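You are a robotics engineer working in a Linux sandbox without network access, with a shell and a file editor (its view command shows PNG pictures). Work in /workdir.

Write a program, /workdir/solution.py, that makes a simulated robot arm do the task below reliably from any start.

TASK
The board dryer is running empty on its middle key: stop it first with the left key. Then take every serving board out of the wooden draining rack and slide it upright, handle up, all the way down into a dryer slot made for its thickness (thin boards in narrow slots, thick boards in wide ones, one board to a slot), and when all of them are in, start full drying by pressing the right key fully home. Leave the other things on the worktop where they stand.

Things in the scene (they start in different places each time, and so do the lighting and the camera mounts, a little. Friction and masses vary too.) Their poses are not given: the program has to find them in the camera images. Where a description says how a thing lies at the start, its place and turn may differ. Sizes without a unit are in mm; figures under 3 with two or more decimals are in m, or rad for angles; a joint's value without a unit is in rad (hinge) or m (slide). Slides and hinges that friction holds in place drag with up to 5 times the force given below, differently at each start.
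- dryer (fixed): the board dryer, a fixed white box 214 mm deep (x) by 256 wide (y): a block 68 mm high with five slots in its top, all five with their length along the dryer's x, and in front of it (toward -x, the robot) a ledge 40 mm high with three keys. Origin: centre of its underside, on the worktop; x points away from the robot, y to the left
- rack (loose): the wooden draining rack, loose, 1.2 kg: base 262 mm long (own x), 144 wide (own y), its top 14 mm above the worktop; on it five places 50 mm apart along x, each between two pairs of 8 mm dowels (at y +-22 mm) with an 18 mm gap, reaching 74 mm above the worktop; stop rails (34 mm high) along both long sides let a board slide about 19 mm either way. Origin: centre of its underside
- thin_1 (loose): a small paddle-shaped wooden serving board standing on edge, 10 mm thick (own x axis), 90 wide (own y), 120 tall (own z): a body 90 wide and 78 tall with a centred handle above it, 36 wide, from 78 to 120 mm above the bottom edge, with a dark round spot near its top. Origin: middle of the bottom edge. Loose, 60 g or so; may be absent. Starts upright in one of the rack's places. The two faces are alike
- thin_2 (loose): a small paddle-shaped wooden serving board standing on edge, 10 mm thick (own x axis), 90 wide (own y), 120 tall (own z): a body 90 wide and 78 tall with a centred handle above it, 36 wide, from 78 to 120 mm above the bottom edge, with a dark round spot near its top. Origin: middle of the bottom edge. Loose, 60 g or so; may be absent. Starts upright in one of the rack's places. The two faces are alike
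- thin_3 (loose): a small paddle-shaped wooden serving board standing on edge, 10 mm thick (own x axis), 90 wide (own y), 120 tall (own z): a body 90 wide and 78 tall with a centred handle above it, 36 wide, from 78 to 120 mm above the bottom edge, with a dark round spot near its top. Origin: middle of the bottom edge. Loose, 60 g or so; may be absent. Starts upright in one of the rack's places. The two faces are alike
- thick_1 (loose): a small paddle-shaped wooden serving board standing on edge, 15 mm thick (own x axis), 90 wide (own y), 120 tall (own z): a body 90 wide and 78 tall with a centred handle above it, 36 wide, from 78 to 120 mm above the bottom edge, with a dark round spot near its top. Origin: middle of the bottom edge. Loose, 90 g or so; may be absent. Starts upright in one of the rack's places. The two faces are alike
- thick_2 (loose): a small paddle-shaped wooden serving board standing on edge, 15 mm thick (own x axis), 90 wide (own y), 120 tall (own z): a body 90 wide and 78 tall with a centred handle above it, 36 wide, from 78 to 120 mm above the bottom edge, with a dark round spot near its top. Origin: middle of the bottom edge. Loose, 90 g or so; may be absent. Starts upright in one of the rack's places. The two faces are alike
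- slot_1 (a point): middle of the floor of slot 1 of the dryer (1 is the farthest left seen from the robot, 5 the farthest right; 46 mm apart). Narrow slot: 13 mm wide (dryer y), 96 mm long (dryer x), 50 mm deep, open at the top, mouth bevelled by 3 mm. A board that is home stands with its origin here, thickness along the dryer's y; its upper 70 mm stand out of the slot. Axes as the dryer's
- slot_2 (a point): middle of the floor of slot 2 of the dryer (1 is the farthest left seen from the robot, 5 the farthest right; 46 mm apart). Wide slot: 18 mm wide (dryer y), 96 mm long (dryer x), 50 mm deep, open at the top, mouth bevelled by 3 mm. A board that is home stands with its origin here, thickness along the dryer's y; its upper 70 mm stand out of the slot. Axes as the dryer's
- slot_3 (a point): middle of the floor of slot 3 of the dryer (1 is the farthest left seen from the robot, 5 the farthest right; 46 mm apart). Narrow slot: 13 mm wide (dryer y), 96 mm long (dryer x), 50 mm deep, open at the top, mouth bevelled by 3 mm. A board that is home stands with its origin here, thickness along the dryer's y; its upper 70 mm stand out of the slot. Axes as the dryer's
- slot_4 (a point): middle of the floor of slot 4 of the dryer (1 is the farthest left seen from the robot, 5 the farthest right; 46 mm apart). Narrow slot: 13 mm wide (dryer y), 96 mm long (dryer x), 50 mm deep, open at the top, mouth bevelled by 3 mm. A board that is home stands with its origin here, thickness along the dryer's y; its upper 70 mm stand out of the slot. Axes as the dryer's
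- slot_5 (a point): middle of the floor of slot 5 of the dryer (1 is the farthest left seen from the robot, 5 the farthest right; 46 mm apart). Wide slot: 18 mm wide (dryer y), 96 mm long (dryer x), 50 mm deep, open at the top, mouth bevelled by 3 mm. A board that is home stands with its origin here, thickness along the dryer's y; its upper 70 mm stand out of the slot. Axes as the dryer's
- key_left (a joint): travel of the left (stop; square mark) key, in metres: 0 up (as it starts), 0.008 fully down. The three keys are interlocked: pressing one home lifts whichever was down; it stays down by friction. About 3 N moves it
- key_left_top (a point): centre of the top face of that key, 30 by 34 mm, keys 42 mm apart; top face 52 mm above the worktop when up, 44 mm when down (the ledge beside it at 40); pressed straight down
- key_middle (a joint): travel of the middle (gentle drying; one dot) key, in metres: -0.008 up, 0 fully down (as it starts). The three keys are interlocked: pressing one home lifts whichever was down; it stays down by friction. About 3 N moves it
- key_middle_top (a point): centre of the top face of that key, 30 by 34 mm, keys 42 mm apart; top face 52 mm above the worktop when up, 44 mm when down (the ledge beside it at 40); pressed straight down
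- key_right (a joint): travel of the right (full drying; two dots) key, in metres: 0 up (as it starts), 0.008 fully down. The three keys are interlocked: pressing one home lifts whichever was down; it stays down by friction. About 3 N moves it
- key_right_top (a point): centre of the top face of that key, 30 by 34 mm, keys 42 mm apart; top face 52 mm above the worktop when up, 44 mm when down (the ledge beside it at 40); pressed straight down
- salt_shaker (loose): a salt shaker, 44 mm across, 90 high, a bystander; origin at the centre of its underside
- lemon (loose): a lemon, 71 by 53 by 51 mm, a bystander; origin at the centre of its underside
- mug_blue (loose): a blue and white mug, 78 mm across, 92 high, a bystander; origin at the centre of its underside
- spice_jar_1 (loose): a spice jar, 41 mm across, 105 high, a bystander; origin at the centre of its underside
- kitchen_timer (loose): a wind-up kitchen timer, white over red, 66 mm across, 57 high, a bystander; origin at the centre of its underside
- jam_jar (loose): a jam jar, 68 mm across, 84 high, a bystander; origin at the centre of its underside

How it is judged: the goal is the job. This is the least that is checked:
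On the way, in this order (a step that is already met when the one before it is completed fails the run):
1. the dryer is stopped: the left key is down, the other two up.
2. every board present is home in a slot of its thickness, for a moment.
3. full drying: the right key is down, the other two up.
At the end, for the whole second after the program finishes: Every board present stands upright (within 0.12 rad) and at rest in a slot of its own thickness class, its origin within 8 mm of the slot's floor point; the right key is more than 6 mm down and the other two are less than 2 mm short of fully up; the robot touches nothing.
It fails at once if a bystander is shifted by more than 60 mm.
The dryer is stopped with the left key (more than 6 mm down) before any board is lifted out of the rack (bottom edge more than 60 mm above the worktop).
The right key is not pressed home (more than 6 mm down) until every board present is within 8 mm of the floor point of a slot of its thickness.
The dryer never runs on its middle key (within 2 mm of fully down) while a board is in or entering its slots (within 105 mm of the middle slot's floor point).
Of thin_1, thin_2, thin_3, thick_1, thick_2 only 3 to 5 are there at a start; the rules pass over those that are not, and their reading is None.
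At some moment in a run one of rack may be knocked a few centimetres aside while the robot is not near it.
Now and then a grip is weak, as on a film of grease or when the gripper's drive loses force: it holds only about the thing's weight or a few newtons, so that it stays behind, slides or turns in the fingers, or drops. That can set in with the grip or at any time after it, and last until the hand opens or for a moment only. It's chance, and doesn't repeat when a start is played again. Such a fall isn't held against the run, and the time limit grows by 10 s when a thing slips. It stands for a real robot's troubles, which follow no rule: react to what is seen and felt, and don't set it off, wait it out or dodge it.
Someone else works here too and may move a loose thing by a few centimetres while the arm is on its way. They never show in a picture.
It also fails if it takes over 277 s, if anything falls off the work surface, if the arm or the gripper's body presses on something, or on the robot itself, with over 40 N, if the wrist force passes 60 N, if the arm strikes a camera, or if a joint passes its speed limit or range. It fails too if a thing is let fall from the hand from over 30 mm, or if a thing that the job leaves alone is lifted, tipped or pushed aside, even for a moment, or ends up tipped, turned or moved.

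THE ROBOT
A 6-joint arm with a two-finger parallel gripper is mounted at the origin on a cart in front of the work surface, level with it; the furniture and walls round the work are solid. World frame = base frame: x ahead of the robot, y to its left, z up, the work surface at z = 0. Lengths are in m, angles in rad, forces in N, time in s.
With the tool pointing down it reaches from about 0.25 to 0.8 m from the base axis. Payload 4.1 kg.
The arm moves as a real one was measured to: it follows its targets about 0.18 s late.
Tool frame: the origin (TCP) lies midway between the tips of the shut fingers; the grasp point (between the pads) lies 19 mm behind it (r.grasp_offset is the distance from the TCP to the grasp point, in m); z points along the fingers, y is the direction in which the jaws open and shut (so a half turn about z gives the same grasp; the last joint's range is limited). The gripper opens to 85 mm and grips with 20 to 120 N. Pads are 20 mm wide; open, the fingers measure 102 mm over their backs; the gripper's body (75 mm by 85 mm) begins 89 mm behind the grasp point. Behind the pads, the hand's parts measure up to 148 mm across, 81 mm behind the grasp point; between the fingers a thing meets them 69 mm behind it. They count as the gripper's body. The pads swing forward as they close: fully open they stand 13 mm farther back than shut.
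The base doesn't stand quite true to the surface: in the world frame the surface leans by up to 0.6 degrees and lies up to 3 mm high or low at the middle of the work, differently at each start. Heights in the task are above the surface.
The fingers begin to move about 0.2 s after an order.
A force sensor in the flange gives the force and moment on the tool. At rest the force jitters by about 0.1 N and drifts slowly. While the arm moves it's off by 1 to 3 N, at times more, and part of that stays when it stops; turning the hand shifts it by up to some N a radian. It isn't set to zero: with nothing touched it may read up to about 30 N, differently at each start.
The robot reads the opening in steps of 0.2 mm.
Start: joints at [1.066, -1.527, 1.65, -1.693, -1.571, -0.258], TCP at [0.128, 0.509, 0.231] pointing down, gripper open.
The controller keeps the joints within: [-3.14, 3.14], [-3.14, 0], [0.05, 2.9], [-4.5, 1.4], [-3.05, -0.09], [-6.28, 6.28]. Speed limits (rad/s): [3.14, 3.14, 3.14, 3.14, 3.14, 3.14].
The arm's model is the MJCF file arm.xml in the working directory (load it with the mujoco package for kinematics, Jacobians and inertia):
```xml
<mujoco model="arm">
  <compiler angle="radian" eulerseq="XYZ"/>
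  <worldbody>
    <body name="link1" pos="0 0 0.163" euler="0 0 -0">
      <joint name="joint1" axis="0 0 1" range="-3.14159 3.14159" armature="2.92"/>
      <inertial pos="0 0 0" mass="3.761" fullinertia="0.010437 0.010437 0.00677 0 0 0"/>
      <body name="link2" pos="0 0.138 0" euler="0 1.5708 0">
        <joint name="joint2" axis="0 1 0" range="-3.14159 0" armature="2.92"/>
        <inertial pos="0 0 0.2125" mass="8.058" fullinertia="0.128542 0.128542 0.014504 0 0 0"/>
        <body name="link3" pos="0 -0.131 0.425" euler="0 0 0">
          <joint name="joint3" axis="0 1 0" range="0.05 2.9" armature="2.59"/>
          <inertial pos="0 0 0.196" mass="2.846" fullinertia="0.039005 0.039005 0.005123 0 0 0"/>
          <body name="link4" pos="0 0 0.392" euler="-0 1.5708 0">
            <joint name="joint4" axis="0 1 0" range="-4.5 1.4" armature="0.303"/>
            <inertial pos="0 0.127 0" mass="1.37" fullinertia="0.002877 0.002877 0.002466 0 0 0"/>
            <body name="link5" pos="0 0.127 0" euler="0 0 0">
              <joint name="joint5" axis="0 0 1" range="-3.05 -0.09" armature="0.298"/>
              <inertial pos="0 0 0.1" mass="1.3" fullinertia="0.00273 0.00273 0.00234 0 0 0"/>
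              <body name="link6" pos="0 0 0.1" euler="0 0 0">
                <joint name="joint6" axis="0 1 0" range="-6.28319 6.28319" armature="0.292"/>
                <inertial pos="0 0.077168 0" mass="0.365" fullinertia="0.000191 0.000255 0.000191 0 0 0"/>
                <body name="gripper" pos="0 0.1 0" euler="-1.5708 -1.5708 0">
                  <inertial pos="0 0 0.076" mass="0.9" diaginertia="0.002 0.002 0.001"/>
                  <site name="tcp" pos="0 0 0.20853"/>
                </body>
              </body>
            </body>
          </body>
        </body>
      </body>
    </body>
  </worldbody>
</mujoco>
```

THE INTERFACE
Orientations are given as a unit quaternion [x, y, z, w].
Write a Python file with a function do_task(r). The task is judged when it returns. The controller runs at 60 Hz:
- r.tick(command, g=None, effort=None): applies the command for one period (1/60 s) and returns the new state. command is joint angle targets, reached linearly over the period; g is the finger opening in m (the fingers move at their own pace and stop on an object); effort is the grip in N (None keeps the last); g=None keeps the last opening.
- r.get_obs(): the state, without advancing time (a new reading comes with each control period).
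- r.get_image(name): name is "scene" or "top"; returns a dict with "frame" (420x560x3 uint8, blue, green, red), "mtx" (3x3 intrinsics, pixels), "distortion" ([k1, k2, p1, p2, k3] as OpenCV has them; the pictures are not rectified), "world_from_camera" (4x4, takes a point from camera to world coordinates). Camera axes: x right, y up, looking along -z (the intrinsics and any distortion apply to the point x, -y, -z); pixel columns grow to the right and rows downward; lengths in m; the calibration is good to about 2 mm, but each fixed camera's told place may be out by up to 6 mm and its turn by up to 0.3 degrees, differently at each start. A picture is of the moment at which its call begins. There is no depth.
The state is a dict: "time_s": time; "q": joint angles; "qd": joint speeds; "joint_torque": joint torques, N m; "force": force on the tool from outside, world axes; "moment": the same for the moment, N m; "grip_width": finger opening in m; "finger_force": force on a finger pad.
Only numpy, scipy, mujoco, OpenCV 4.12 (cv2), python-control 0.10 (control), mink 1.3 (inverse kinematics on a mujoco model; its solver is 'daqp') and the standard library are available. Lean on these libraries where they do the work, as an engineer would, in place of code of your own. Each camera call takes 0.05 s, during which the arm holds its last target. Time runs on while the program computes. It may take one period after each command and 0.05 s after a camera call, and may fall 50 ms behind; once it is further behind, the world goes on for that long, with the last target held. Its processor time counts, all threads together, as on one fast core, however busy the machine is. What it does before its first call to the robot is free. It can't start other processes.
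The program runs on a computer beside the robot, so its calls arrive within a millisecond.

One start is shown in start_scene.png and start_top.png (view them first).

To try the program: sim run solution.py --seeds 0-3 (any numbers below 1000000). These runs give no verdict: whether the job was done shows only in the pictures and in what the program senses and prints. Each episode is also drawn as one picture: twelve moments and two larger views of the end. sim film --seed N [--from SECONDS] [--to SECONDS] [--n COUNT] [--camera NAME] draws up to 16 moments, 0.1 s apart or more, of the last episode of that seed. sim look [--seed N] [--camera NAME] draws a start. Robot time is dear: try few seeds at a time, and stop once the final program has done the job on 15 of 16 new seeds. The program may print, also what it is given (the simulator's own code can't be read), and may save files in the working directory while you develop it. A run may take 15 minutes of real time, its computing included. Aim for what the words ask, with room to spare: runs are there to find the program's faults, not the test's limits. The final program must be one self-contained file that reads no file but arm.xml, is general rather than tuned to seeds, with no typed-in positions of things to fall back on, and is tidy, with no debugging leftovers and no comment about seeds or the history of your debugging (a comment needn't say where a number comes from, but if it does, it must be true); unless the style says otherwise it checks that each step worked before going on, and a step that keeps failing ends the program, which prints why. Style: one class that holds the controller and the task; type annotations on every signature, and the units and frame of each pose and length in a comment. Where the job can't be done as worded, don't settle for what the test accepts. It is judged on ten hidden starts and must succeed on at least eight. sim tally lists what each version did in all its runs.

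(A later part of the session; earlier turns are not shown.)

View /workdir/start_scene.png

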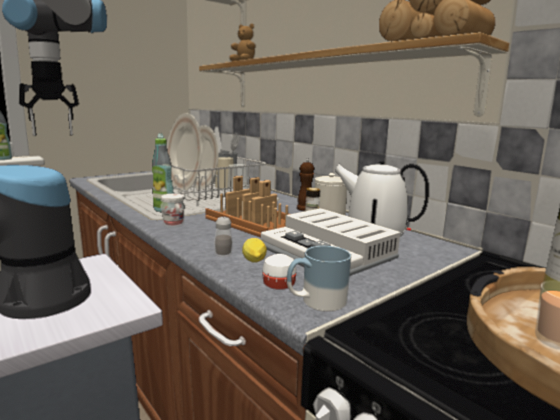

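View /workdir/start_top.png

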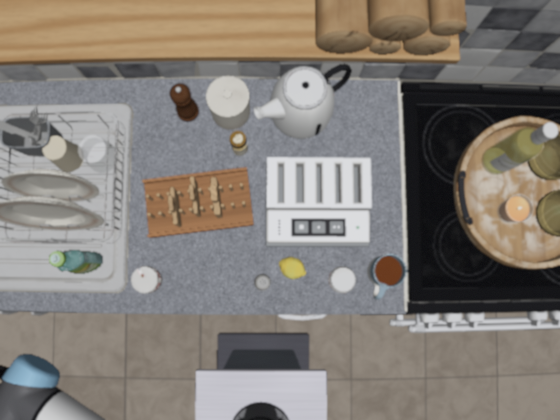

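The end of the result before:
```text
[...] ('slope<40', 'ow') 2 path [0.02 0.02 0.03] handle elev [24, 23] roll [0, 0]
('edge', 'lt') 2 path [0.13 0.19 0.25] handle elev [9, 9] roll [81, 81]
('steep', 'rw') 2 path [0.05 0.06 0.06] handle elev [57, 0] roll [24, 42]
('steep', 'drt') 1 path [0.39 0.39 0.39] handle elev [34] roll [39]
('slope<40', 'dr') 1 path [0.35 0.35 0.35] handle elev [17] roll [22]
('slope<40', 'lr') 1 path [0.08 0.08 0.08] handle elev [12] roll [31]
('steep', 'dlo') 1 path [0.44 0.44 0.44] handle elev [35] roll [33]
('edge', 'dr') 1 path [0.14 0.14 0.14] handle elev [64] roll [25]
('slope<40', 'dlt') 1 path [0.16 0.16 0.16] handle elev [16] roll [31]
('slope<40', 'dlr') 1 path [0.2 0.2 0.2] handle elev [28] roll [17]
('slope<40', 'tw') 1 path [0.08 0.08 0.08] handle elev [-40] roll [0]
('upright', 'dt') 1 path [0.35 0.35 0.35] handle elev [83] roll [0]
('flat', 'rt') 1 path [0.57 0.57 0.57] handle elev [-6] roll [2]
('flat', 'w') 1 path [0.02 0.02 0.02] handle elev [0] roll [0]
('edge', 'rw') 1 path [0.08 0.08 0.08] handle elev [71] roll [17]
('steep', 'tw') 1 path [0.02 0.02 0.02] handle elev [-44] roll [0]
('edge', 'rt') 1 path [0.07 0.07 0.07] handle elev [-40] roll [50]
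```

```bash
cd /workdir; cat > col2.py <<'E'
import pickle,glob,cv2,numpy as np
from solution import *
class R:
    def get_obs(s): return {'q':np.array([1.066, -1.527, 1.65, -1.693, -1.571, -0.258])}
t=BoardDryerTask(R()); rows=[]
for f in sorted(glob.glob('data/r*.pkl'))[:8]:
    d=pickle.load(open(f,'rb')); ims=d['ims']; k=[i for i,x in enumerate(ims) if x[1]=='top'][2]
    top=dict(ims[k][2]); sc=ims[k-1][2]; top['frame']=top['frame'].astype(np.float32); t.rack=t.find_rack(top)
    fl=t.place(t.rack,t.spread([(0,0,.24,.12,.014,1)],.004)[0]); b,g,r=cv2.split(top['frame']+1)
    ref=np.median(t.sample(top,np.log(g/r),fl)); href=np.median(t.sample(top,(g-b)/np.maximum(r-b,1),fl)); print(ref,href)
    col=[]
    for fr,sl in ((top['frame'],np.s_[90:310,130:385]),(sc['frame'].astype(np.float32),np.s_[120:290,170:425])):
        b,g,r=cv2.split(fr+1); warm=np.clip((1-b/r-.13)/.08,0,1); hue=(g-b)/np.maximum(r-b,1)
        pale=np.minimum(np.clip((np.log(g/r)-ref-.015)/.04,0,1),warm)*(hue<.8)
        p2=np.minimum(np.clip((hue-href-.02)/.05,0,1),warm)*(hue<.8)
        col+=[fr[sl],*[np.dstack([x[sl]*255]*3) for x in (pale,p2)]]
    rows.append(np.vstack(col))
cv2.imwrite('pics/Z.png',np.hstack(rows).astype(np.uint8))
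E
python col2.py
```

View /workdir/pics/Z.png

```text
-0.26458848 0.48548344
-0.2533063 0.49765697
-0.2523024 0.4992289
-0.28043705 0.4872175
-0.23746634 0.48459882
-0.29134256 0.45957848
-0.29171115 0.45783132
-0.26313552 0.4681946
```

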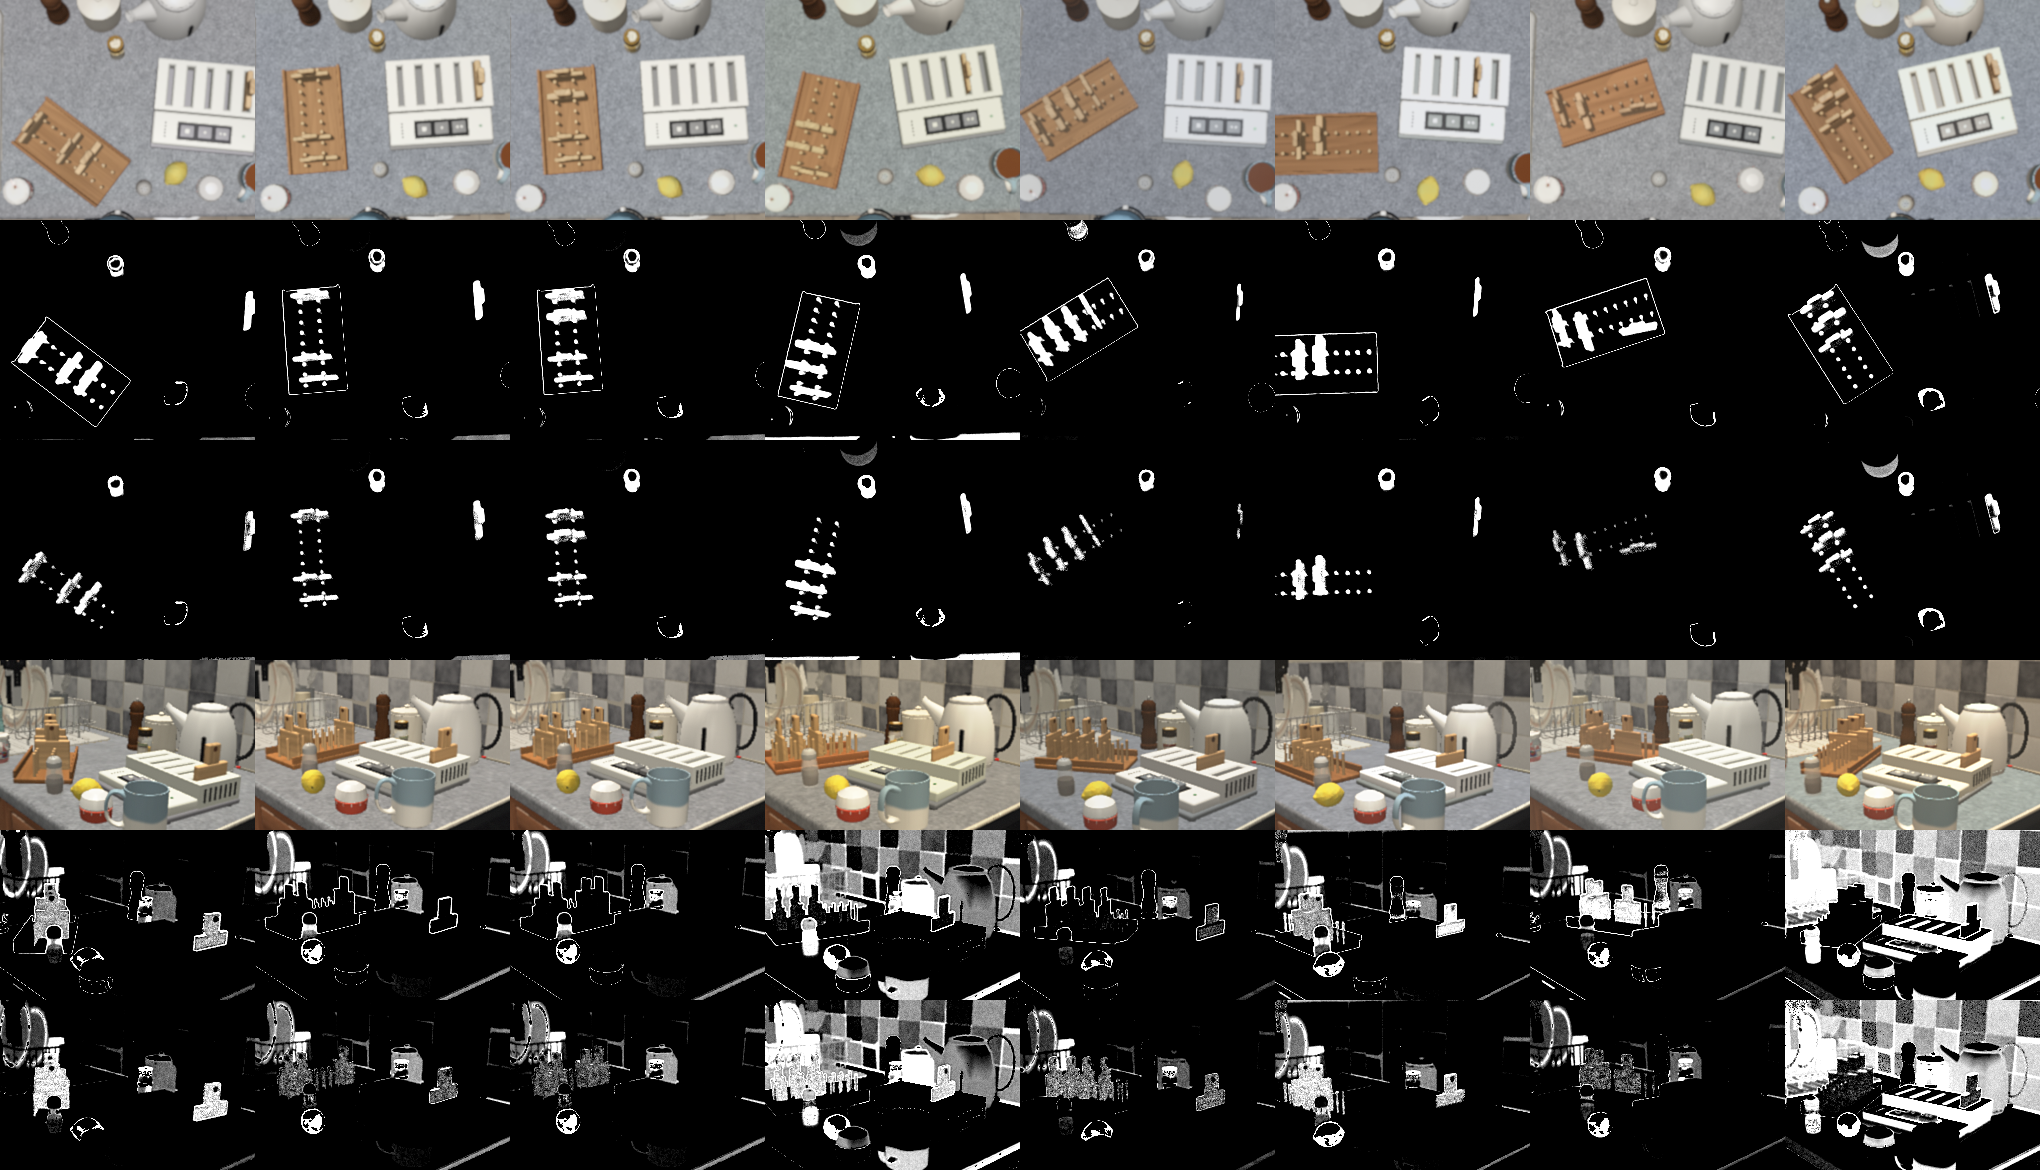

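```bash
cd /workdir; cp solution.py v1.py; python - <<'E'
s=open('solution.py').read()
def rep(a,b,n=1):
    global s
    assert s.count(a)>=1,a
    s=s.replace(a,b)
rep("from scipy.optimize import least_squares, minimize","from scipy.optimize import differential_evolution, least_squares, minimize")
rep('''A "plan pose" is (x, y, yaw) in the worktop frame.
''','''  tool     origin at the TCP, z along the fingers, y along the jaws' travel.
A "plan pose" is (x, y, yaw) in the worktop frame; a "full pose" is a 4x4 worktop-from-board transform.
''')
rep('''
RATE = 60''','''View = tuple[Picture, Array]  # a picture and its undistorted evidence: 1 board, -1 no board, 0 unknown

RATE = 60''')
rep('''SLOT_Y = (0.092, 0.046, 0.0, -0.046, -0.092)
''','''SLOT_Y = (0.092, 0.046, 0.0, -0.046, -0.092)
RIB_Y = (0.0705, 0.0215, -0.023, -0.0675)  # middles of the flat strips between the slots
''')
rep('''

class BoardDryerTask''','''# Height maps cover the work in square cells: corner (m, worktop frame), cell (m), columns (x) and rows (y).
MAP_CORNER, MAP_CELL, MAP_SIZE = np.array([0.15, -0.5]), 0.002, (401, 501)
WRIST_MAX_X = 0.69  # m, worktop frame: keeps the wrist clear of the shelf over the back of the worktop


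class BoardDryerTask''')
rep('''        self.filled: set[int] = set()  # slots that hold a board
''','''        self.filled: set[int] = set()  # slots that hold a board
        self.total = 0  # boards seen so far
        self.thickness = (THIN + THICK) / 2  # m, of the board gripped last
        self.white = np.ones(3, np.float32)  # tint of the light in the top picture
        self.scene_wood = np.zeros(2)  # chroma of the boards in the scene picture
        self.first_scene: Picture | None = None
''')
rep("self.camera_shift = np.zeros(3)  # m, worktop frame: correction of the top camera's place","self.camera_shift = {\"top\": np.zeros(3), \"scene\": np.zeros(3)}  # m, worktop frame: corrections")
rep('''        if name == "top":
            picture["pose"][:3, 3] += self.camera_shift
''','''        picture["pose"][:3, 3] += self.camera_shift[name]
        if name == "top":
            picture["frame"] /= self.white
''')
rep('''        self.camera_shift[:2] = (self.dryer - self.find_dryer(seen))[:2]
''','''        self.camera_shift["top"][:2] = (self.dryer - self.find_dryer(seen))[:2]
        seen["pose"][:3, 3] += self.camera_shift["top"]
        ribs = np.array([self.on_dryer(x, y, BLOCK_TOP) for x in (-0.03, 0.0, 0.03) for y in RIB_Y])
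        white = np.array([np.median(self.sample(seen, channel, ribs)) for channel in cv2.split(seen["frame"])])
        self.white = (white / white.mean()).astype(np.float32)
''')
rep('''        pale = np.minimum(np.clip((green - red - 0.015) / 0.04, 0, 1), np.clip(2 * warm, 0, 1))
''','''        pale = np.minimum(np.clip((green - red - 0.015) / 0.04, 0, 1), np.clip(2 * warm, 0, 1))
        pale[frame[..., 1] - frame[..., 0] > 0.78 * (frame[..., 2] - frame[..., 0])] = 0  # yellow, not wood
''')
rep('''            self.note("cand", score, weakest)
''','')
rep('''    # ------------------------------------------------------------------ task
''','''    # ------------------------------------------------------------------ a board that has fallen

    def box(self, pose: Array, x: float, y: float, size_x: float, size_y: float, low: float, high: float) -> Array:
        """Corners (m, worktop frame) of a box at x, y (m) in the frame of a plan pose, from height low to high."""
        return self.place(pose, [(x + i * size_x / 2, y + j * size_y / 2, z)
                                 for i in (1, -1) for j in (1, -1) for z in (low, high)])

    def dryer_boxes(self) -> list[Array]:
        """The dryer's ledge, keys and block, then its slots' floors."""
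        return [self.box(self.dryer, -0.1, 0.0, 0.078, 2 * BLOCK_HALF_Y, 0.0, LEDGE_TOP),
                self.box(self.dryer, KEY_X, 0.0, 0.03, 0.118, 0.0, KEY_UP),
                self.box(self.dryer, 0.0, 0.0, 2 * BLOCK_HALF_X, 2 * BLOCK_HALF_Y, 0.0, BLOCK_TOP),
                *(self.box(self.dryer, 0.0, y, 0.096, t + 0.004, 0.0, SLOT_FLOOR) for y, t in zip(SLOT_Y, SLOT_TAKES))]

    def rack_boxes(self) -> list[Array]:
        """The rack's base and rails."""
        return [self.box(self.rack, 0.0, 0.0, RACK_LENGTH, RACK_WIDTH, 0.0, RACK_FLOOR),
                *(self.box(self.rack, 0.0, y, RACK_LENGTH, 0.008, 0.0, 0.034) for y in (0.068, -0.068))]

    def pale_boxes(self, standing: list[Standing]) -> list[Array]:
        """What is of pale wood and accounted for: dowels, the standing boards and those that are home."""
        boxes = [self.box(self.rack, 0.05 * place + x, y, 0.007, 0.007, RACK_FLOOR, 0.074)
                 for place in range(-2, 3) for x in (0.013, -0.013) for y in (0.022, -0.022)]
        for pose, base in standing + [(self.slot_pose(slot), SLOT_FLOOR) for slot in self.filled]:
            low = BLOCK_TOP if base == SLOT_FLOOR else base
            boxes += [self.box(pose, 0.0, 0.0, 0.013, BOARD_WIDTH, low, base + SHOULDER),
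                      self.box(pose, 0.0, 0.0, 0.013, HANDLE_WIDTH, base + SHOULDER, base + BOARD_TOP)]
        return boxes

    def covered(self, picture: Picture, boxes: list[Array], margin: int) -> Array:
        """Mask of the pixels that the boxes cover, grown by margin pixels."""
        mask = np.zeros(picture["frame"].shape[:2], np.uint8)
        for corners in boxes:
            cv2.fillConvexPoly(mask, cv2.convexHull(np.rint(self.project(picture, corners)).astype(np.int32)), 1)
        return cv2.dilate(mask, np.ones((2 * margin + 1,) * 2)) > 0

    def height_map(self, top: Picture, pale: Array, standing: list[Standing]) -> Array:
        """Heights (m, worktop frame) of the known things; whatever else shows on the worktop counts as tall."""
        reach = max(MAP_SIZE) // 2
        frame = cv2.GaussianBlur(top["frame"], (0, 0), 1.0)
        known = self.covered(top, self.dryer_boxes() + self.rack_boxes() + self.pale_boxes(standing), 4)
        around = self.covered(top, self.dryer_boxes() + self.rack_boxes(), 20) & ~known
        other = (abs(frame - np.median(frame[around], axis=0)).max(axis=2) > 22) & ~known
        other &= cv2.dilate(self.pale_patches(pale, 0.0025), np.ones((9, 9))) == 0
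        other = cv2.morphologyEx(other.astype(np.uint8), cv2.MORPH_CLOSE, np.ones((7, 7)))
        other = cv2.morphologyEx(other, cv2.MORPH_OPEN, np.ones((5, 5)))
        tall = 0.11 * other + 0.11 * cv2.morphologyEx(other, cv2.MORPH_OPEN, np.ones((35, 35)))
        centre = np.r_[MAP_CORNER + reach * MAP_CELL, 0.05]
        heights = self.rectify(top, tall.astype(np.float32), centre, 0.0, MAP_CELL, reach)
        heights = heights[:MAP_SIZE[1], :MAP_SIZE[0]].copy()
        for corners in self.dryer_boxes() + self.rack_boxes() + self.pale_boxes(standing):
            outline = np.rint((corners[:, :2] - MAP_CORNER) / MAP_CELL * 16).astype(np.int32)
            cv2.fillConvexPoly(heights, cv2.convexHull(outline), corners[:, 2].max(), shift=4)
        return heights

    @staticmethod
    def pale_patches(pale: Array, area: float) -> Array:
        """Mask of the solid patches of a top layer that cover more than about area (m^2)."""
        solid = cv2.morphologyEx((pale > 0.5).astype(np.uint8), cv2.MORPH_OPEN, np.ones((3, 3)))
        _, labels, stats, _ = cv2.connectedComponentsWithStats(solid)
        return solid * (stats[:, cv2.CC_STAT_AREA] * 0.0023**2 > area)[labels].astype(np.uint8)

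    @staticmethod
    def above(heights: Array, points: Array) -> Array:
        """How far (m) each of a rows x columns array of points (m, worktop frame) lies above a height map."""
        cells = ((points[..., :2] - MAP_CORNER) / MAP_CELL).astype(np.float32)
        return points[..., 2] - cv2.remap(heights, cells, None, cv2.INTER_NEAREST)

    @staticmethod
    def shadow_map(heights: Array, picture: Picture) -> Array:
        """Height map (m, worktop frame) below which the picture's camera cannot see."""
        eye = picture["pose"][:3, 3]
        centre = (eye[:2] - MAP_CORNER) / MAP_CELL
        shadow = np.full_like(heights, -1.0)
        for share in np.arange(0.7, 0.995, 0.004):
            nearer = cv2.warpAffine(heights, np.column_stack([np.eye(2) * share, centre * (1 - share)]), MAP_SIZE,
                                    flags=cv2.INTER_NEAREST | cv2.WARP_INVERSE_MAP)
            np.maximum(shadow, eye[2] + (nearer - eye[2]) / share, out=shadow)
        return shadow

    @staticmethod
    def board_surface(thickness: float) -> tuple[Array, Array]:
        """Points on a board's faces (m, board frame), and each one's outward normal times its area (m^2)."""
        half, wide, narrow = thickness / 2, BOARD_WIDTH / 2, HANDLE_WIDTH / 2
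        faces = [(2, -1, (-half, -wide, 0.0), (half, wide, 0.0)),
                 (2, 1, (-half, -narrow, BOARD_TOP), (half, narrow, BOARD_TOP))]
        for side in (1, -1):
            faces.append((2, 1, (-half, side * narrow, SHOULDER), (half, side * wide, SHOULDER)))
            for y, low, high in ((wide, 0.0, SHOULDER), (narrow, SHOULDER, BOARD_TOP)):
                faces += [(0, side, (side * half, -y, low), (side * half, y, high)),
                          (1, side, (-half, side * y, low), (half, side * y, high))]
        points, areas = [], []
        for axis, side, first, last in faces:
            spans = abs(np.subtract(last, first))
            counts = np.maximum(1, np.rint(spans / 0.0055)).astype(int)
            grid = np.stack(np.meshgrid(*((np.arange(n) + 0.5) / n for n in counts)), axis=-1).reshape(-1, 3)
            points.append(first + grid * np.subtract(last, first))
            areas.append(np.tile(side * np.eye(3)[axis] * np.delete(spans, axis).prod() / len(grid), (len(grid), 1)))
        return np.vstack(points).astype(np.float32), np.vstack(areas).astype(np.float32)

    def agreement(self, view: View, poses: Array, surface: tuple[Array, Array], shadow: Array | None = None) -> Array:
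        """For each full pose of a board, the evidence summed over its silhouette (m^2)."""
        picture, evidence = view
        points, areas = surface
        local = np.column_stack([points, np.ones(len(points), np.float32)])
        camera = picture["mtx"] @ np.diag([1, -1, -1]) @ np.linalg.inv(picture["pose"])[:3]
        rays = (camera @ poses).astype(np.float32) @ local.T
        values = cv2.remap(evidence, rays[:, 0] / rays[:, 2], rays[:, 1] / rays[:, 2], cv2.INTER_LINEAR)
        if shadow is not None:
            values *= self.above(shadow, local @ poses[:, :3].transpose(0, 2, 1).astype(np.float32)) > 0
        eye = np.einsum("nij,ni->nj", poses[:, :3, :3], picture["pose"][:3, 3] - poses[:, :3, 3]) - 0.05 * UP
        facing = (eye / np.linalg.norm(eye, axis=1, keepdims=True)).astype(np.float32) @ areas.T
        return (values * np.maximum(facing, 0)).sum(axis=1)

    @staticmethod
    def view(picture: Picture, evidence: Array) -> View:
        """Pair a picture with a layer of evidence, freed of the lens's distortion."""
        return picture, cv2.undistort(evidence.astype(np.float32), picture["mtx"], picture["distortion"])

    @staticmethod
    def chroma(picture: Picture) -> Array:
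        """Per pixel, the logarithms of blue over red and of green over red."""
        logs = np.log(picture["frame"] + 1)
        return logs[..., :2] - logs[..., 2:]

    @staticmethod
    def changed(picture: Picture, before: Picture) -> Array:
        """Mask of the pixels that differ between two pictures."""
        return abs(picture["frame"] - before["frame"]).max(axis=2) > 14

    def scene_pale(self, scene: Picture) -> Array:
        """Layer of the scene picture, 0 to 1: the colour of the boards."""
        return np.clip(2.5 - 2 * np.linalg.norm((self.chroma(scene) - self.scene_wood) / [0.25, 0.1], axis=2), 0, 1)

    def full_pose(self, pose: Array, base: float) -> Array:
        """Full pose of a board that stands at a plan pose and height (m)."""
        full = np.eye(4)
        full[:3, :3], full[:3, 3] = self.yawed(pose[2]), [pose[0], pose[1], base]
        return full

    def learn_scene(self, scene: Picture, standing: list[Standing]) -> None:
        """Take the boards' colour in the scene picture, and that camera's error, from the standing boards."""
        bodies = [self.box(pose, 0.0, 0.0, THIN, 0.07, base + 0.04, base + 0.07) for pose, base in standing]
        self.scene_wood = np.median(self.chroma(scene)[self.covered(scene, bodies, 0)], axis=0)
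        view = self.view(scene, 2 * self.scene_pale(scene) - 1)
        ticks = np.arange(-0.014, 0.0141, 0.001)  # m, along the camera's x and y
        shifts = np.stack(np.meshgrid(ticks, ticks), axis=-1).reshape(-1, 2) @ scene["pose"][:3, :2].T
        score = np.zeros(len(shifts))
        for pose, base in standing:
            poses = np.tile(self.full_pose(pose, base), (len(shifts), 1, 1))
            poses[:, :3, 3] -= shifts
            points, areas = self.board_surface(0.012)
            upper = points[:, 2] > 0.06
            score += self.agreement(view, poses, (points[upper], areas[upper]))
        self.camera_shift["scene"] = shifts[score.argmax()]
        scene["pose"][:3, 3] += self.camera_shift["scene"]
        self.first_scene = scene

    def find_stray(self, top: Picture, scene: Picture, pale: Array, standing: list[Standing],
                   heights: Array) -> Array | None:
        """Full pose of a board that is neither home nor among the standing ones, if one shows."""
        boxes = self.pale_boxes(standing)
        fresh = pale * ~self.covered(top, boxes, 1)
        in_scene = self.scene_pale(scene)
        fresh_in_scene = in_scene * self.changed(scene, self.first_scene) * ~self.covered(scene, boxes, 1)
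        views = self.view(top, fresh - (1 - pale)), self.view(scene, fresh_in_scene - 0.5 * (1 - in_scene))
        work = np.array([[x, y, 0.0] for x in (0.33, 0.78) for y in (-0.38, 0.4)])  # m, worktop frame
        patches = self.pale_patches(fresh * self.covered(top, [work], 0), 0.0004)
        count, _, stats, centres = cv2.connectedComponentsWithStats(cv2.dilate(patches, np.ones((7, 7))))
        shadow = self.shadow_map(heights, scene)
        best, best_score = None, 0.0
        for index in sorted(range(1, count), key=lambda i: -stats[i, cv2.CC_STAT_AREA])[:2]:
            if self.total == len(standing) + len(self.filled) and stats[index, cv2.CC_STAT_AREA] < 800:
                continue
            pose, score = self.fit_resting(views, centres[index], heights, shadow)
            self.note("fit", score, pose[:3, 3], pose[:3, 2])
            if score > max(best_score, 0.0007):
                best, best_score = pose, score
            if best_score > 0.003:
                break
        return best

    def fit_resting(self, views: tuple[View, View], pixel: Array, heights: Array, shadow: Array) -> tuple[Array, float]:
        """The full pose, near a pixel of the top picture, that best fits the top and the scene view
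        and rests on the height map, and its score (m^2)."""
        top = views[0][0]
        u, v = cv2.undistortPoints(pixel.reshape(1, 1, 2), top["mtx"], top["distortion"]).ravel()
        eye, ray = top["pose"][:3, 3], top["pose"][:3, :3] @ [u, -v, -1]
        surface = self.board_surface(self.thickness)
        ground = cv2.erode(heights, np.ones((2, 2)))

        def to_poses(guess: Array) -> Array:
            """Columns of x and y off the ray and z (m) of the board's middle, and its Euler angles (rad)."""
            poses = np.tile(np.eye(4), (guess.shape[1], 1, 1))
            poses[:, :3, :3] = Rotation.from_euler("ZYZ", guess[3:].T).as_matrix()
            poses[:, :3, 3] = eye + np.outer((guess[2] - eye[2]) / ray[2], ray) - 0.05 * poses[:, :3, 2]
            poses[:, :2, 3] += guess[:2].T
            return poses

        def cost(guess: Array) -> Array:
            """Minus the agreement with the pictures, plus penalties for sinking in, floating and height."""
            poses = to_poses(guess)
            gaps = self.above(ground, surface[0] @ poses[:, :3, :3].transpose(0, 2, 1).astype(np.float32)
                              + poses[:, None, :3, 3].astype(np.float32))
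            return (0.008 * np.clip(-gaps, 0, 0.005).sum(axis=1) + 0.05 * np.maximum(gaps.min(axis=1), 0)
                    + 0.015 * guess[2] - self.agreement(views[0], poses, surface)
                    - self.agreement(views[1], poses, surface, shadow))

        fits = [differential_evolution(
            cost, [(-0.03, 0.03), (-0.03, 0.03), (0.004, 0.14), (azimuth - 1.0, azimuth + 1.0), (-0.1, 2.6), (-1.8, 1.8)],
            strategy="randtobest1bin", popsize=12, maxiter=70, tol=0.002, mutation=(0.4, 0.9), recombination=0.9,
            polish=False, vectorized=True, updating="deferred") for azimuth in np.arange(4) * np.pi / 2]
        fit = min(fits, key=lambda f: f.fun)
        return to_poses(fit.x[:, None])[0], -fit.fun - -0.015 * fit.x[2]

    def fit_held(self, expected: Array, top_before: Picture, scene_before: Picture,
                 standing: list[Standing]) -> Array:
        """Full pose of the board in the hand, given the expected one and pictures taken without it there."""
        top, scene = self.picture("top"), self.picture("scene")
        boxes, views = self.pale_boxes(standing), []
        for picture, before, pale in ((top, top_before, self.board_layers(top, top_before)[1]),
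                                      (scene, scene_before, self.scene_pale(scene))):
            changed = self.changed(picture, before)
            fresh = pale * (changed | ~self.covered(picture, boxes, 1))
            views.append(self.view(picture, fresh - (1 - pale) * ~changed))
        surface = self.board_surface(self.thickness)
        tcp, jaw = self.target, self.turn[:, 1]

        def to_poses(guess: Array) -> Array:
            """Columns of a turn about the jaws' axis (rad) and a shift (m, worktop frame)."""
            slip = np.tile(np.eye(4), (guess.shape[1], 1, 1))
            slip[:, :3, :3] = Rotation.from_rotvec(np.outer(guess[0], jaw)).as_matrix()
            slip[:, :3, 3] = tcp - slip[:, :3, :3] @ tcp + guess[1:].T
            return slip @ expected

        def cost(guess: Array) -> Array:
            """Minus the agreement with the pictures, plus a penalty for the shift."""
            return 8 * (guess[1:]**2).sum(axis=0) - sum(self.agreement(v, to_poses(guess), surface) for v in views)

        fit = differential_evolution(cost, [(-1.0, 1.0)] + [(-0.012, 0.012)] * 3, popsize=15, maxiter=60, tol=0.001,
                                     polish=False, vectorized=True, updating="deferred")
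        self.note("held", fit.x, fit.fun)
        return to_poses(fit.x[:, None])[0] if fit.fun < -0.002 else expected

    def plan_pickup(self, pose: Array, heights: Array) -> tuple[Array, float] | None:
        """A clear grip on the handle of a board at a full pose, across its edges or its faces:
        the tool's pose in the board frame (4x4) and the opening (m) with which to come."""
        obstacles = cv2.dilate(heights, np.ones((3, 3)))
        best, best_cost = None, np.inf
        for axis, opening in ((0, self.thickness + 0.018), (1, HANDLE_WIDTH + 0.018)):
            hand = np.vstack([self.spread([(0.0, y, size_x, size_y, -back, 1.0)], 0.004)[0] * [1.2, 1, 1]
                              for y, size_x, size_y, backs in (
                                  (opening / 2 + 0.004, 0.02, 0.012, np.arange(0, 0.07, 0.005)),
                                  (-opening / 2 - 0.004, 0.02, 0.012, np.arange(0, 0.07, 0.005)),
                                  (0.0, 0.035, 0.14, (0.075, 0.09, 0.105)),
                                  (0.0, 0.07, 0.09, (0.108, 0.13, 0.16, 0.2)),
                                  (0.0, 0.1, 0.12, (0.27, 0.33))) for back in backs])
            jaw = np.eye(3)[axis]
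            for angle in np.radians(np.arange(-70, 71, 5)):
                along = Rotation.from_rotvec(angle * jaw).apply(-UP)
                lean = np.arccos(np.clip(-(pose[:3, :3] @ along)[2], -1, 1))
                for depth in (0.016, 0.011, 0.007, 0.004, 0.002, 0.0, -0.002):
                    grip = np.eye(4)
                    grip[:3, :3] = np.column_stack([np.cross(jaw, along), jaw, along])
                    grip[:3, 3] = 0.104 * UP + depth * along
                    tool = pose @ grip
                    cost = 1.5 * lean**2 + angle**2 - 30 * depth + (0.002 - depth) * 100 * (depth < 0.002)
                    if cost > best_cost or lean > 1.15 or tool[0, 3] - 0.31 * tool[0, 2] > WRIST_MAX_X:
                        continue
                    if self.above(obstacles, (hand @ tool[:3, :3].T + tool[:3, 3])[None]).min() > -0.0005:
                        best, best_cost = (grip, opening), cost
        return best

    # ------------------------------------------------------------------ task
''')
rep('''    def hand_down(''','''    def slot_pose(self, slot: int) -> Array:
        """Plan pose of a board that is home in a slot."""
        return np.r_[self.on_dryer(0.0, SLOT_Y[slot], 0.0)[:2], self.dryer[2] + np.pi / 2]

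    def hand_down(''')
rep('''    def board_layers(self, picture: Picture) -> tuple[Array, Array]:''','''    def board_layers(self, picture: Picture, reference: Picture) -> tuple[Array, Array]:''')
rep("Colours are judged against the rack's redder wood.","Colours are judged against the rack's redder wood in the reference picture.")
rep('''        _, green, red = (np.log(c / np.median(self.sample(picture, c, floor))) for c in cv2.split(frame))
''','''        rack_wood = [np.median(self.sample(reference, channel, floor)) + 1 for channel in cv2.split(reference["frame"])]
        _, green, red = cv2.split(np.log(frame / np.float32(rack_wood)))
''')
i=s.index("        corners = [(x * RACK_LENGTH / 2"); j=s.index("    # ------------------------------------------------------------------ a board that has fallen")
s=s[:i]+'''        region = self.covered(now, [self.box(self.rack, 0.0, 0.0, RACK_LENGTH, RACK_WIDTH, 0.0, 0.07)], 0)
        return bool(self.changed(now, before)[region].mean() > 0.03)

'''+s[j:]
i=s.index("    def survey("); j=s.index("    def grasp(")
s=s[:i]+'''    def look(self) -> tuple[Picture, Picture]:
        """Top and scene pictures from the lookout, taken while the rack is at rest; updates the rack's pose."""
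        self.travel(LOOKOUT, self.hand_down(), LOOKOUT[2])
        self.hold(0.2)
        for _ in range(5):
            scene, top = self.picture("scene"), self.picture("top")
            self.rack = self.find_rack(top)
            if not self.rack_moved(scene):
                return top, scene
            self.hold(0.5)
        raise RuntimeError("the rack does not come to rest")

'''+s[j:]
rep('''self.hand_down(pose[2]), max(HOVER_Z, base + 0.14))''','''self.hand_down(pose[2]), LOOKOUT[2])''')
rep('''                self.centre_jaws(zero)
                return thickness''','''                self.centre_jaws(zero)
                self.thickness = thickness
                return thickness''')
i=s.index("    def note(")
s=s[:i]+'''    def stand_up(self, pose: Array, heights: Array, top: Picture, scene: Picture, standing: list[Standing]) -> None:
        """Pick up the fallen board at a full pose and stand it on a strip between the dryer's slots."""
        plan = self.plan_pickup(pose, heights)
        if plan is None:
            self.note("no plan")
            return
        grip, opening = plan
        rib = min(RIB_Y, key=lambda y: y + sum(abs(y - SLOT_Y[slot]) < 0.03 for slot in self.filled))
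        spot = np.r_[self.on_dryer(0.0, rib, 0.0)[:2], self.dryer[2] + np.pi / 2]
        # Of the half turns that leave board and hand alike, take those with the hand coming from the
        # robot's side or the left, and the jaws nearest their usual direction.
        flip = np.diag([-1.0, -1.0, 1.0, 1.0])
        upright = max((self.full_pose(spot, 0.15) @ turn for turn in (np.eye(4), flip)),
                      key=lambda p: (p @ grip)[0, 2] - (p @ grip)[1, 2])
        grip = max((grip, grip @ flip), key=lambda g: (upright @ g)[:3, 1] @ (self.hand_down()[:, 1] + [0.5, 0, 0]))
        tool = pose @ grip
        self.note("plan", tool[:3, 3], tool[:3, 2], grip[:3, 3], grip[:3, 2], opening)
        along, high = tool[:3, 2], np.r_[min(tool[0, 3], 0.62), tool[1, 3], 0.28]
        level = Rotation.align_vectors([-UP], [along])[0].as_matrix() @ tool[:3, :3]
        poised = tool[:3, 3] - 0.03 * along
        self.step(opening, GRIP_FORCE)
        self.move(high, level)
        self.move(np.r_[poised[:2], max(poised[2], 0.16)], tool[:3, :3])
        zero = self.hold(0.4)
        if not self.rack_moved(scene) and self.push(-UP, self.target[2] - poised[2], zero, 6.0, 0.04) is None:
            contact = self.push(along, 0.03, self.hold(0.3), 4.0, 0.014)
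            self.note("contact", None if contact is None else contact - tool[:3, 3])
            if contact is not None:
                self.move(contact - 0.002 * along)
            self.hold(0.3)
            self.set_fingers(0.0, 1.5 * GRIP_FORCE)
        in_tool = np.linalg.inv(self.tool_pose()) @ pose
        self.note("gripped", self.gripped(), self.obs["finger_force"])
        if not self.firm() or self.push(UP, 0.05, self.hold(0.1), 15.0, 0.04) is not None:
            self.set_fingers(opening)
        self.move(np.r_[self.target[:2], max(self.target[2], 0.18)])
        self.move(high, level)
        self.move(np.r_[upright[:2, 3], high[2]], self.hand_down())
        if self.firm():
            tool = upright @ np.linalg.inv(in_tool)
            self.move(tool[:3, 3], tool[:3, :3])
            for _ in range(2):
                self.hold(0.5)
                tool = upright @ np.linalg.inv(self.fit_held(upright, top, scene, standing)) @ self.tool_pose()
                self.move(tool[:3, 3], tool[:3, :3])
            drop = upright[2, 3] - BLOCK_TOP
            self.move(self.target - (drop - 0.015) * UP, speed=0.1)
            contact = self.push(-UP, 0.028, self.hold(0.4), 3.0, 0.008)
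            self.note("set down", None if contact is None else contact[2] - tool[2, 3] + drop)
            self.hold(0.3)
            self.set_fingers(opening + 0.006)
            self.move(self.target - 0.04 * self.turn[:, 2] + 0.01 * UP, speed=0.1)
            self.move(np.r_[self.target[:2], high[2]])
            self.move(self.target, self.hand_down())

    def tool_pose(self) -> Array:
        """The commanded tool pose (4x4, worktop from tool)."""
        pose = np.eye(4)
        pose[:3, :3], pose[:3, 3] = self.turn, self.target
        return pose

    def note(self, *a: Any) -> None:
        pass

    def transfer(self, board: Standing, scene: Picture) -> None:
        """One try at taking an upright board to a free slot of its thickness."""
        thickness = self.grasp(*board, scene)
        if thickness is None:
            return
        free = [slot for slot, takes in enumerate(SLOT_TAKES) if takes == thickness and slot not in self.filled]
        if not free:
            self.set_fingers(APPROACH_OPENING)
            raise RuntimeError("no free slot takes this board")
        if self.lift() and self.stow(free[-1], thickness):
            self.filled.add(free[-1])

    def work_on_boards(self) -> bool:
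        """Look, and make one try at the next board, a fallen one first; returns whether all were home."""
        top, scene = self.look()
        layers = self.board_layers(top, top)
        standing = [(pose, RACK_FLOOR) for pose in self.find_standing(top, layers, np.r_[self.rack[:2], RACK_FLOOR], 0.14)]
        self.total = max(self.total, len(standing) + len(self.filled))
        if not self.total:
            raise RuntimeError("no board is to be seen in the rack")
        if self.first_scene is None:
            self.learn_scene(scene, standing)
        if not standing or len(standing) + len(self.filled) < self.total:
            heights = self.height_map(top, layers[1], standing)
            stray = self.find_stray(top, scene, layers[1], standing, heights)
            if stray is not None:
                base = min((0.0, RACK_FLOOR, SLOT_FLOOR, LEDGE_TOP, BLOCK_TOP),
                           key=lambda level: abs(level - stray[2, 3]) + 9 * abs(level - self.above(heights, stray[None, None, :3, 3] * [1, 1, 0])[0, 0] * -1))
                found = self.find_standing(top, layers, np.r_[stray[:2, 3], base], 0.012) if stray[2, 2] > 0.99 else []
                if found:
                    self.transfer((found[0], base), scene)
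                else:
                    self.stand_up(stray, heights, top, scene, standing)
                return False
        if standing:
            self.transfer(min(standing, key=lambda board: np.linalg.norm(board[0][:2] - self.dryer[:2])), scene)
        return not standing and len(self.filled) == self.total

    def run(self) -> None:
        """Do the whole job; raises RuntimeError if a step keeps failing."""
        self.calibrate()
        self.press_key(KEY_LEFT_Y, "left")
        tries = 0
        while True:
            home = len(self.filled)
            if self.work_on_boards():
                break
            tries = 0 if len(self.filled) > home else tries + 1
            if tries == 7:
                raise RuntimeError(f"{home} of {self.total} boards are home, and {tries} tries got no other in")
        self.press_key(KEY_RIGHT_Y, "right")
        self.move(np.r_[self.target[:2], HOVER_Z])
        self.hold(0.4)


def do_task(r: Any) -> None:
    """Entry point."""
    try:
        BoardDryerTask(r).run()
    except RuntimeError as error:
        print(f"Stopped: {error}")
'''
rep('''        goal = np.eye(4)
        goal[:3, :3], goal[:3, 3] = self.turn, self.target
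        self.ik_task.set_target(mink.SE3.from_matrix(self.worktop @ goal))''','''        self.ik_task.set_target(mink.SE3.from_matrix(self.worktop @ self.tool_pose()))''')
open('solution.py','w').write(s)
E
cat > col2.py <<'E'
import pickle,glob,cv2,numpy as np,time
from solution import *
class R:
    def get_obs(s): return {'q':np.array([1.066, -1.527, 1.65, -1.693, -1.571, -0.258])}
rows=[]
for f in sorted(glob.glob('data/r*.pkl'))[:8]:
    t=BoardDryerTask(R())
    d=pickle.load(open(f,'rb')); ims=[(n,dict(p,frame=p['frame'].astype(np.float32))) for _,n,p,*_ in d['ims']]; K=[i for i,x in enumerate(ims) if x[0]=='top']; t.dryer=d['dryer']
    top=ims[K[1]][1]; sc=ims[K[1]-1][1]
    ribs = np.array([t.on_dryer(x, y, BLOCK_TOP) for x in (-0.03, 0.0, 0.03) for y in RIB_Y]); w=np.array([np.median(t.sample(top,c,ribs)) for c in cv2.split(top['frame'])]); top['frame']/=np.float32(w/w.mean())
    t.rack=t.find_rack(top); L=t.board_layers(top,top); st=[(p,.014) for p in t.find_standing(top,L,np.r_[t.rack[:2],.014],.14)]
    t0=time.time(); t.learn_scene(sc,st); t1=time.time(); H=t.height_map(top,L[1],st); t2=time.time(); S=t.shadow_map(H,sc); print(len(st),t.scene_wood,t.camera_shift['scene'],t1-t0,t2-t1,time.time()-t2)
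    ov=sc['frame'].copy(); m=t.covered(sc,t.pale_boxes(st)[20:],0); ov[m^(cv2.erode(m.astype(np.uint8),np.ones((3,3)))>0)]=(0,255,0)
    late=[p for n,p in ims[K[-2]:] if n=='scene'][3 if len(K)>3 else 0]; g=lambda x:np.dstack([x]*3); sl=np.s_[100:290,170:425]
    rows.append(np.vstack([top['frame'][90:310,130:385],g(L[1][90:310,130:385]*255),g(cv2.resize(H.T[::-1,::-1]*1100,(255,204))),g(cv2.resize(S.T[::-1,::-1]*1100,(255,204))),ov[sl],g(t.scene_pale(sc)[sl]*255),g(t.scene_pale(late)[sl]*255)]))
cv2.imwrite('pics/Z.png',np.hstack(rows).clip(0,255).astype(np.uint8))
E
python col2.py
```

View /workdir/pics/Z.png

```text
4 [-0.5913644  -0.22314358] [0.00040094 0.00422455 0.01349046] 0.03596997261047363 0.02495861053466797 0.05617356300354004
4 [-0.6499748 -0.2502942] [0.00309484 0.0021789  0.01351571] 0.02974677085876465 0.023171186447143555 0.06138896942138672
4 [-0.6499748  -0.25131464] [0.00309441 0.00217879 0.01351582] 0.036560773849487305 0.025846242904663086 0.06832337379455566
4 [-0.7295146 -0.2657032] [6.55352049e-05 4.60748768e-03 1.35560600e-02] 0.04000711441040039 0.028712749481201172 0.0760955810546875
5 [-0.5842533  -0.23361492] [0.00256441 0.0025759  0.01351993] 0.04105257987976074 0.029752016067504883 0.06906604766845703
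3 [-0.6268978  -0.25131464] [0.00078308 0.00352508 0.01367335] 0.036878347396850586 0.027797222137451172 0.06815457344055176
3 [-0.5328045  -0.23503828] [-0.00046064  0.0049529   0.01368417] 0.02410888671875 0.020903825759887695 0.059427499771118164
4 [-0.6734743 -0.2854476] [-0.00154296  0.00612285  0.01345846] 0.027765750885009766 0.022584199905395508 0.06320571899414062
```

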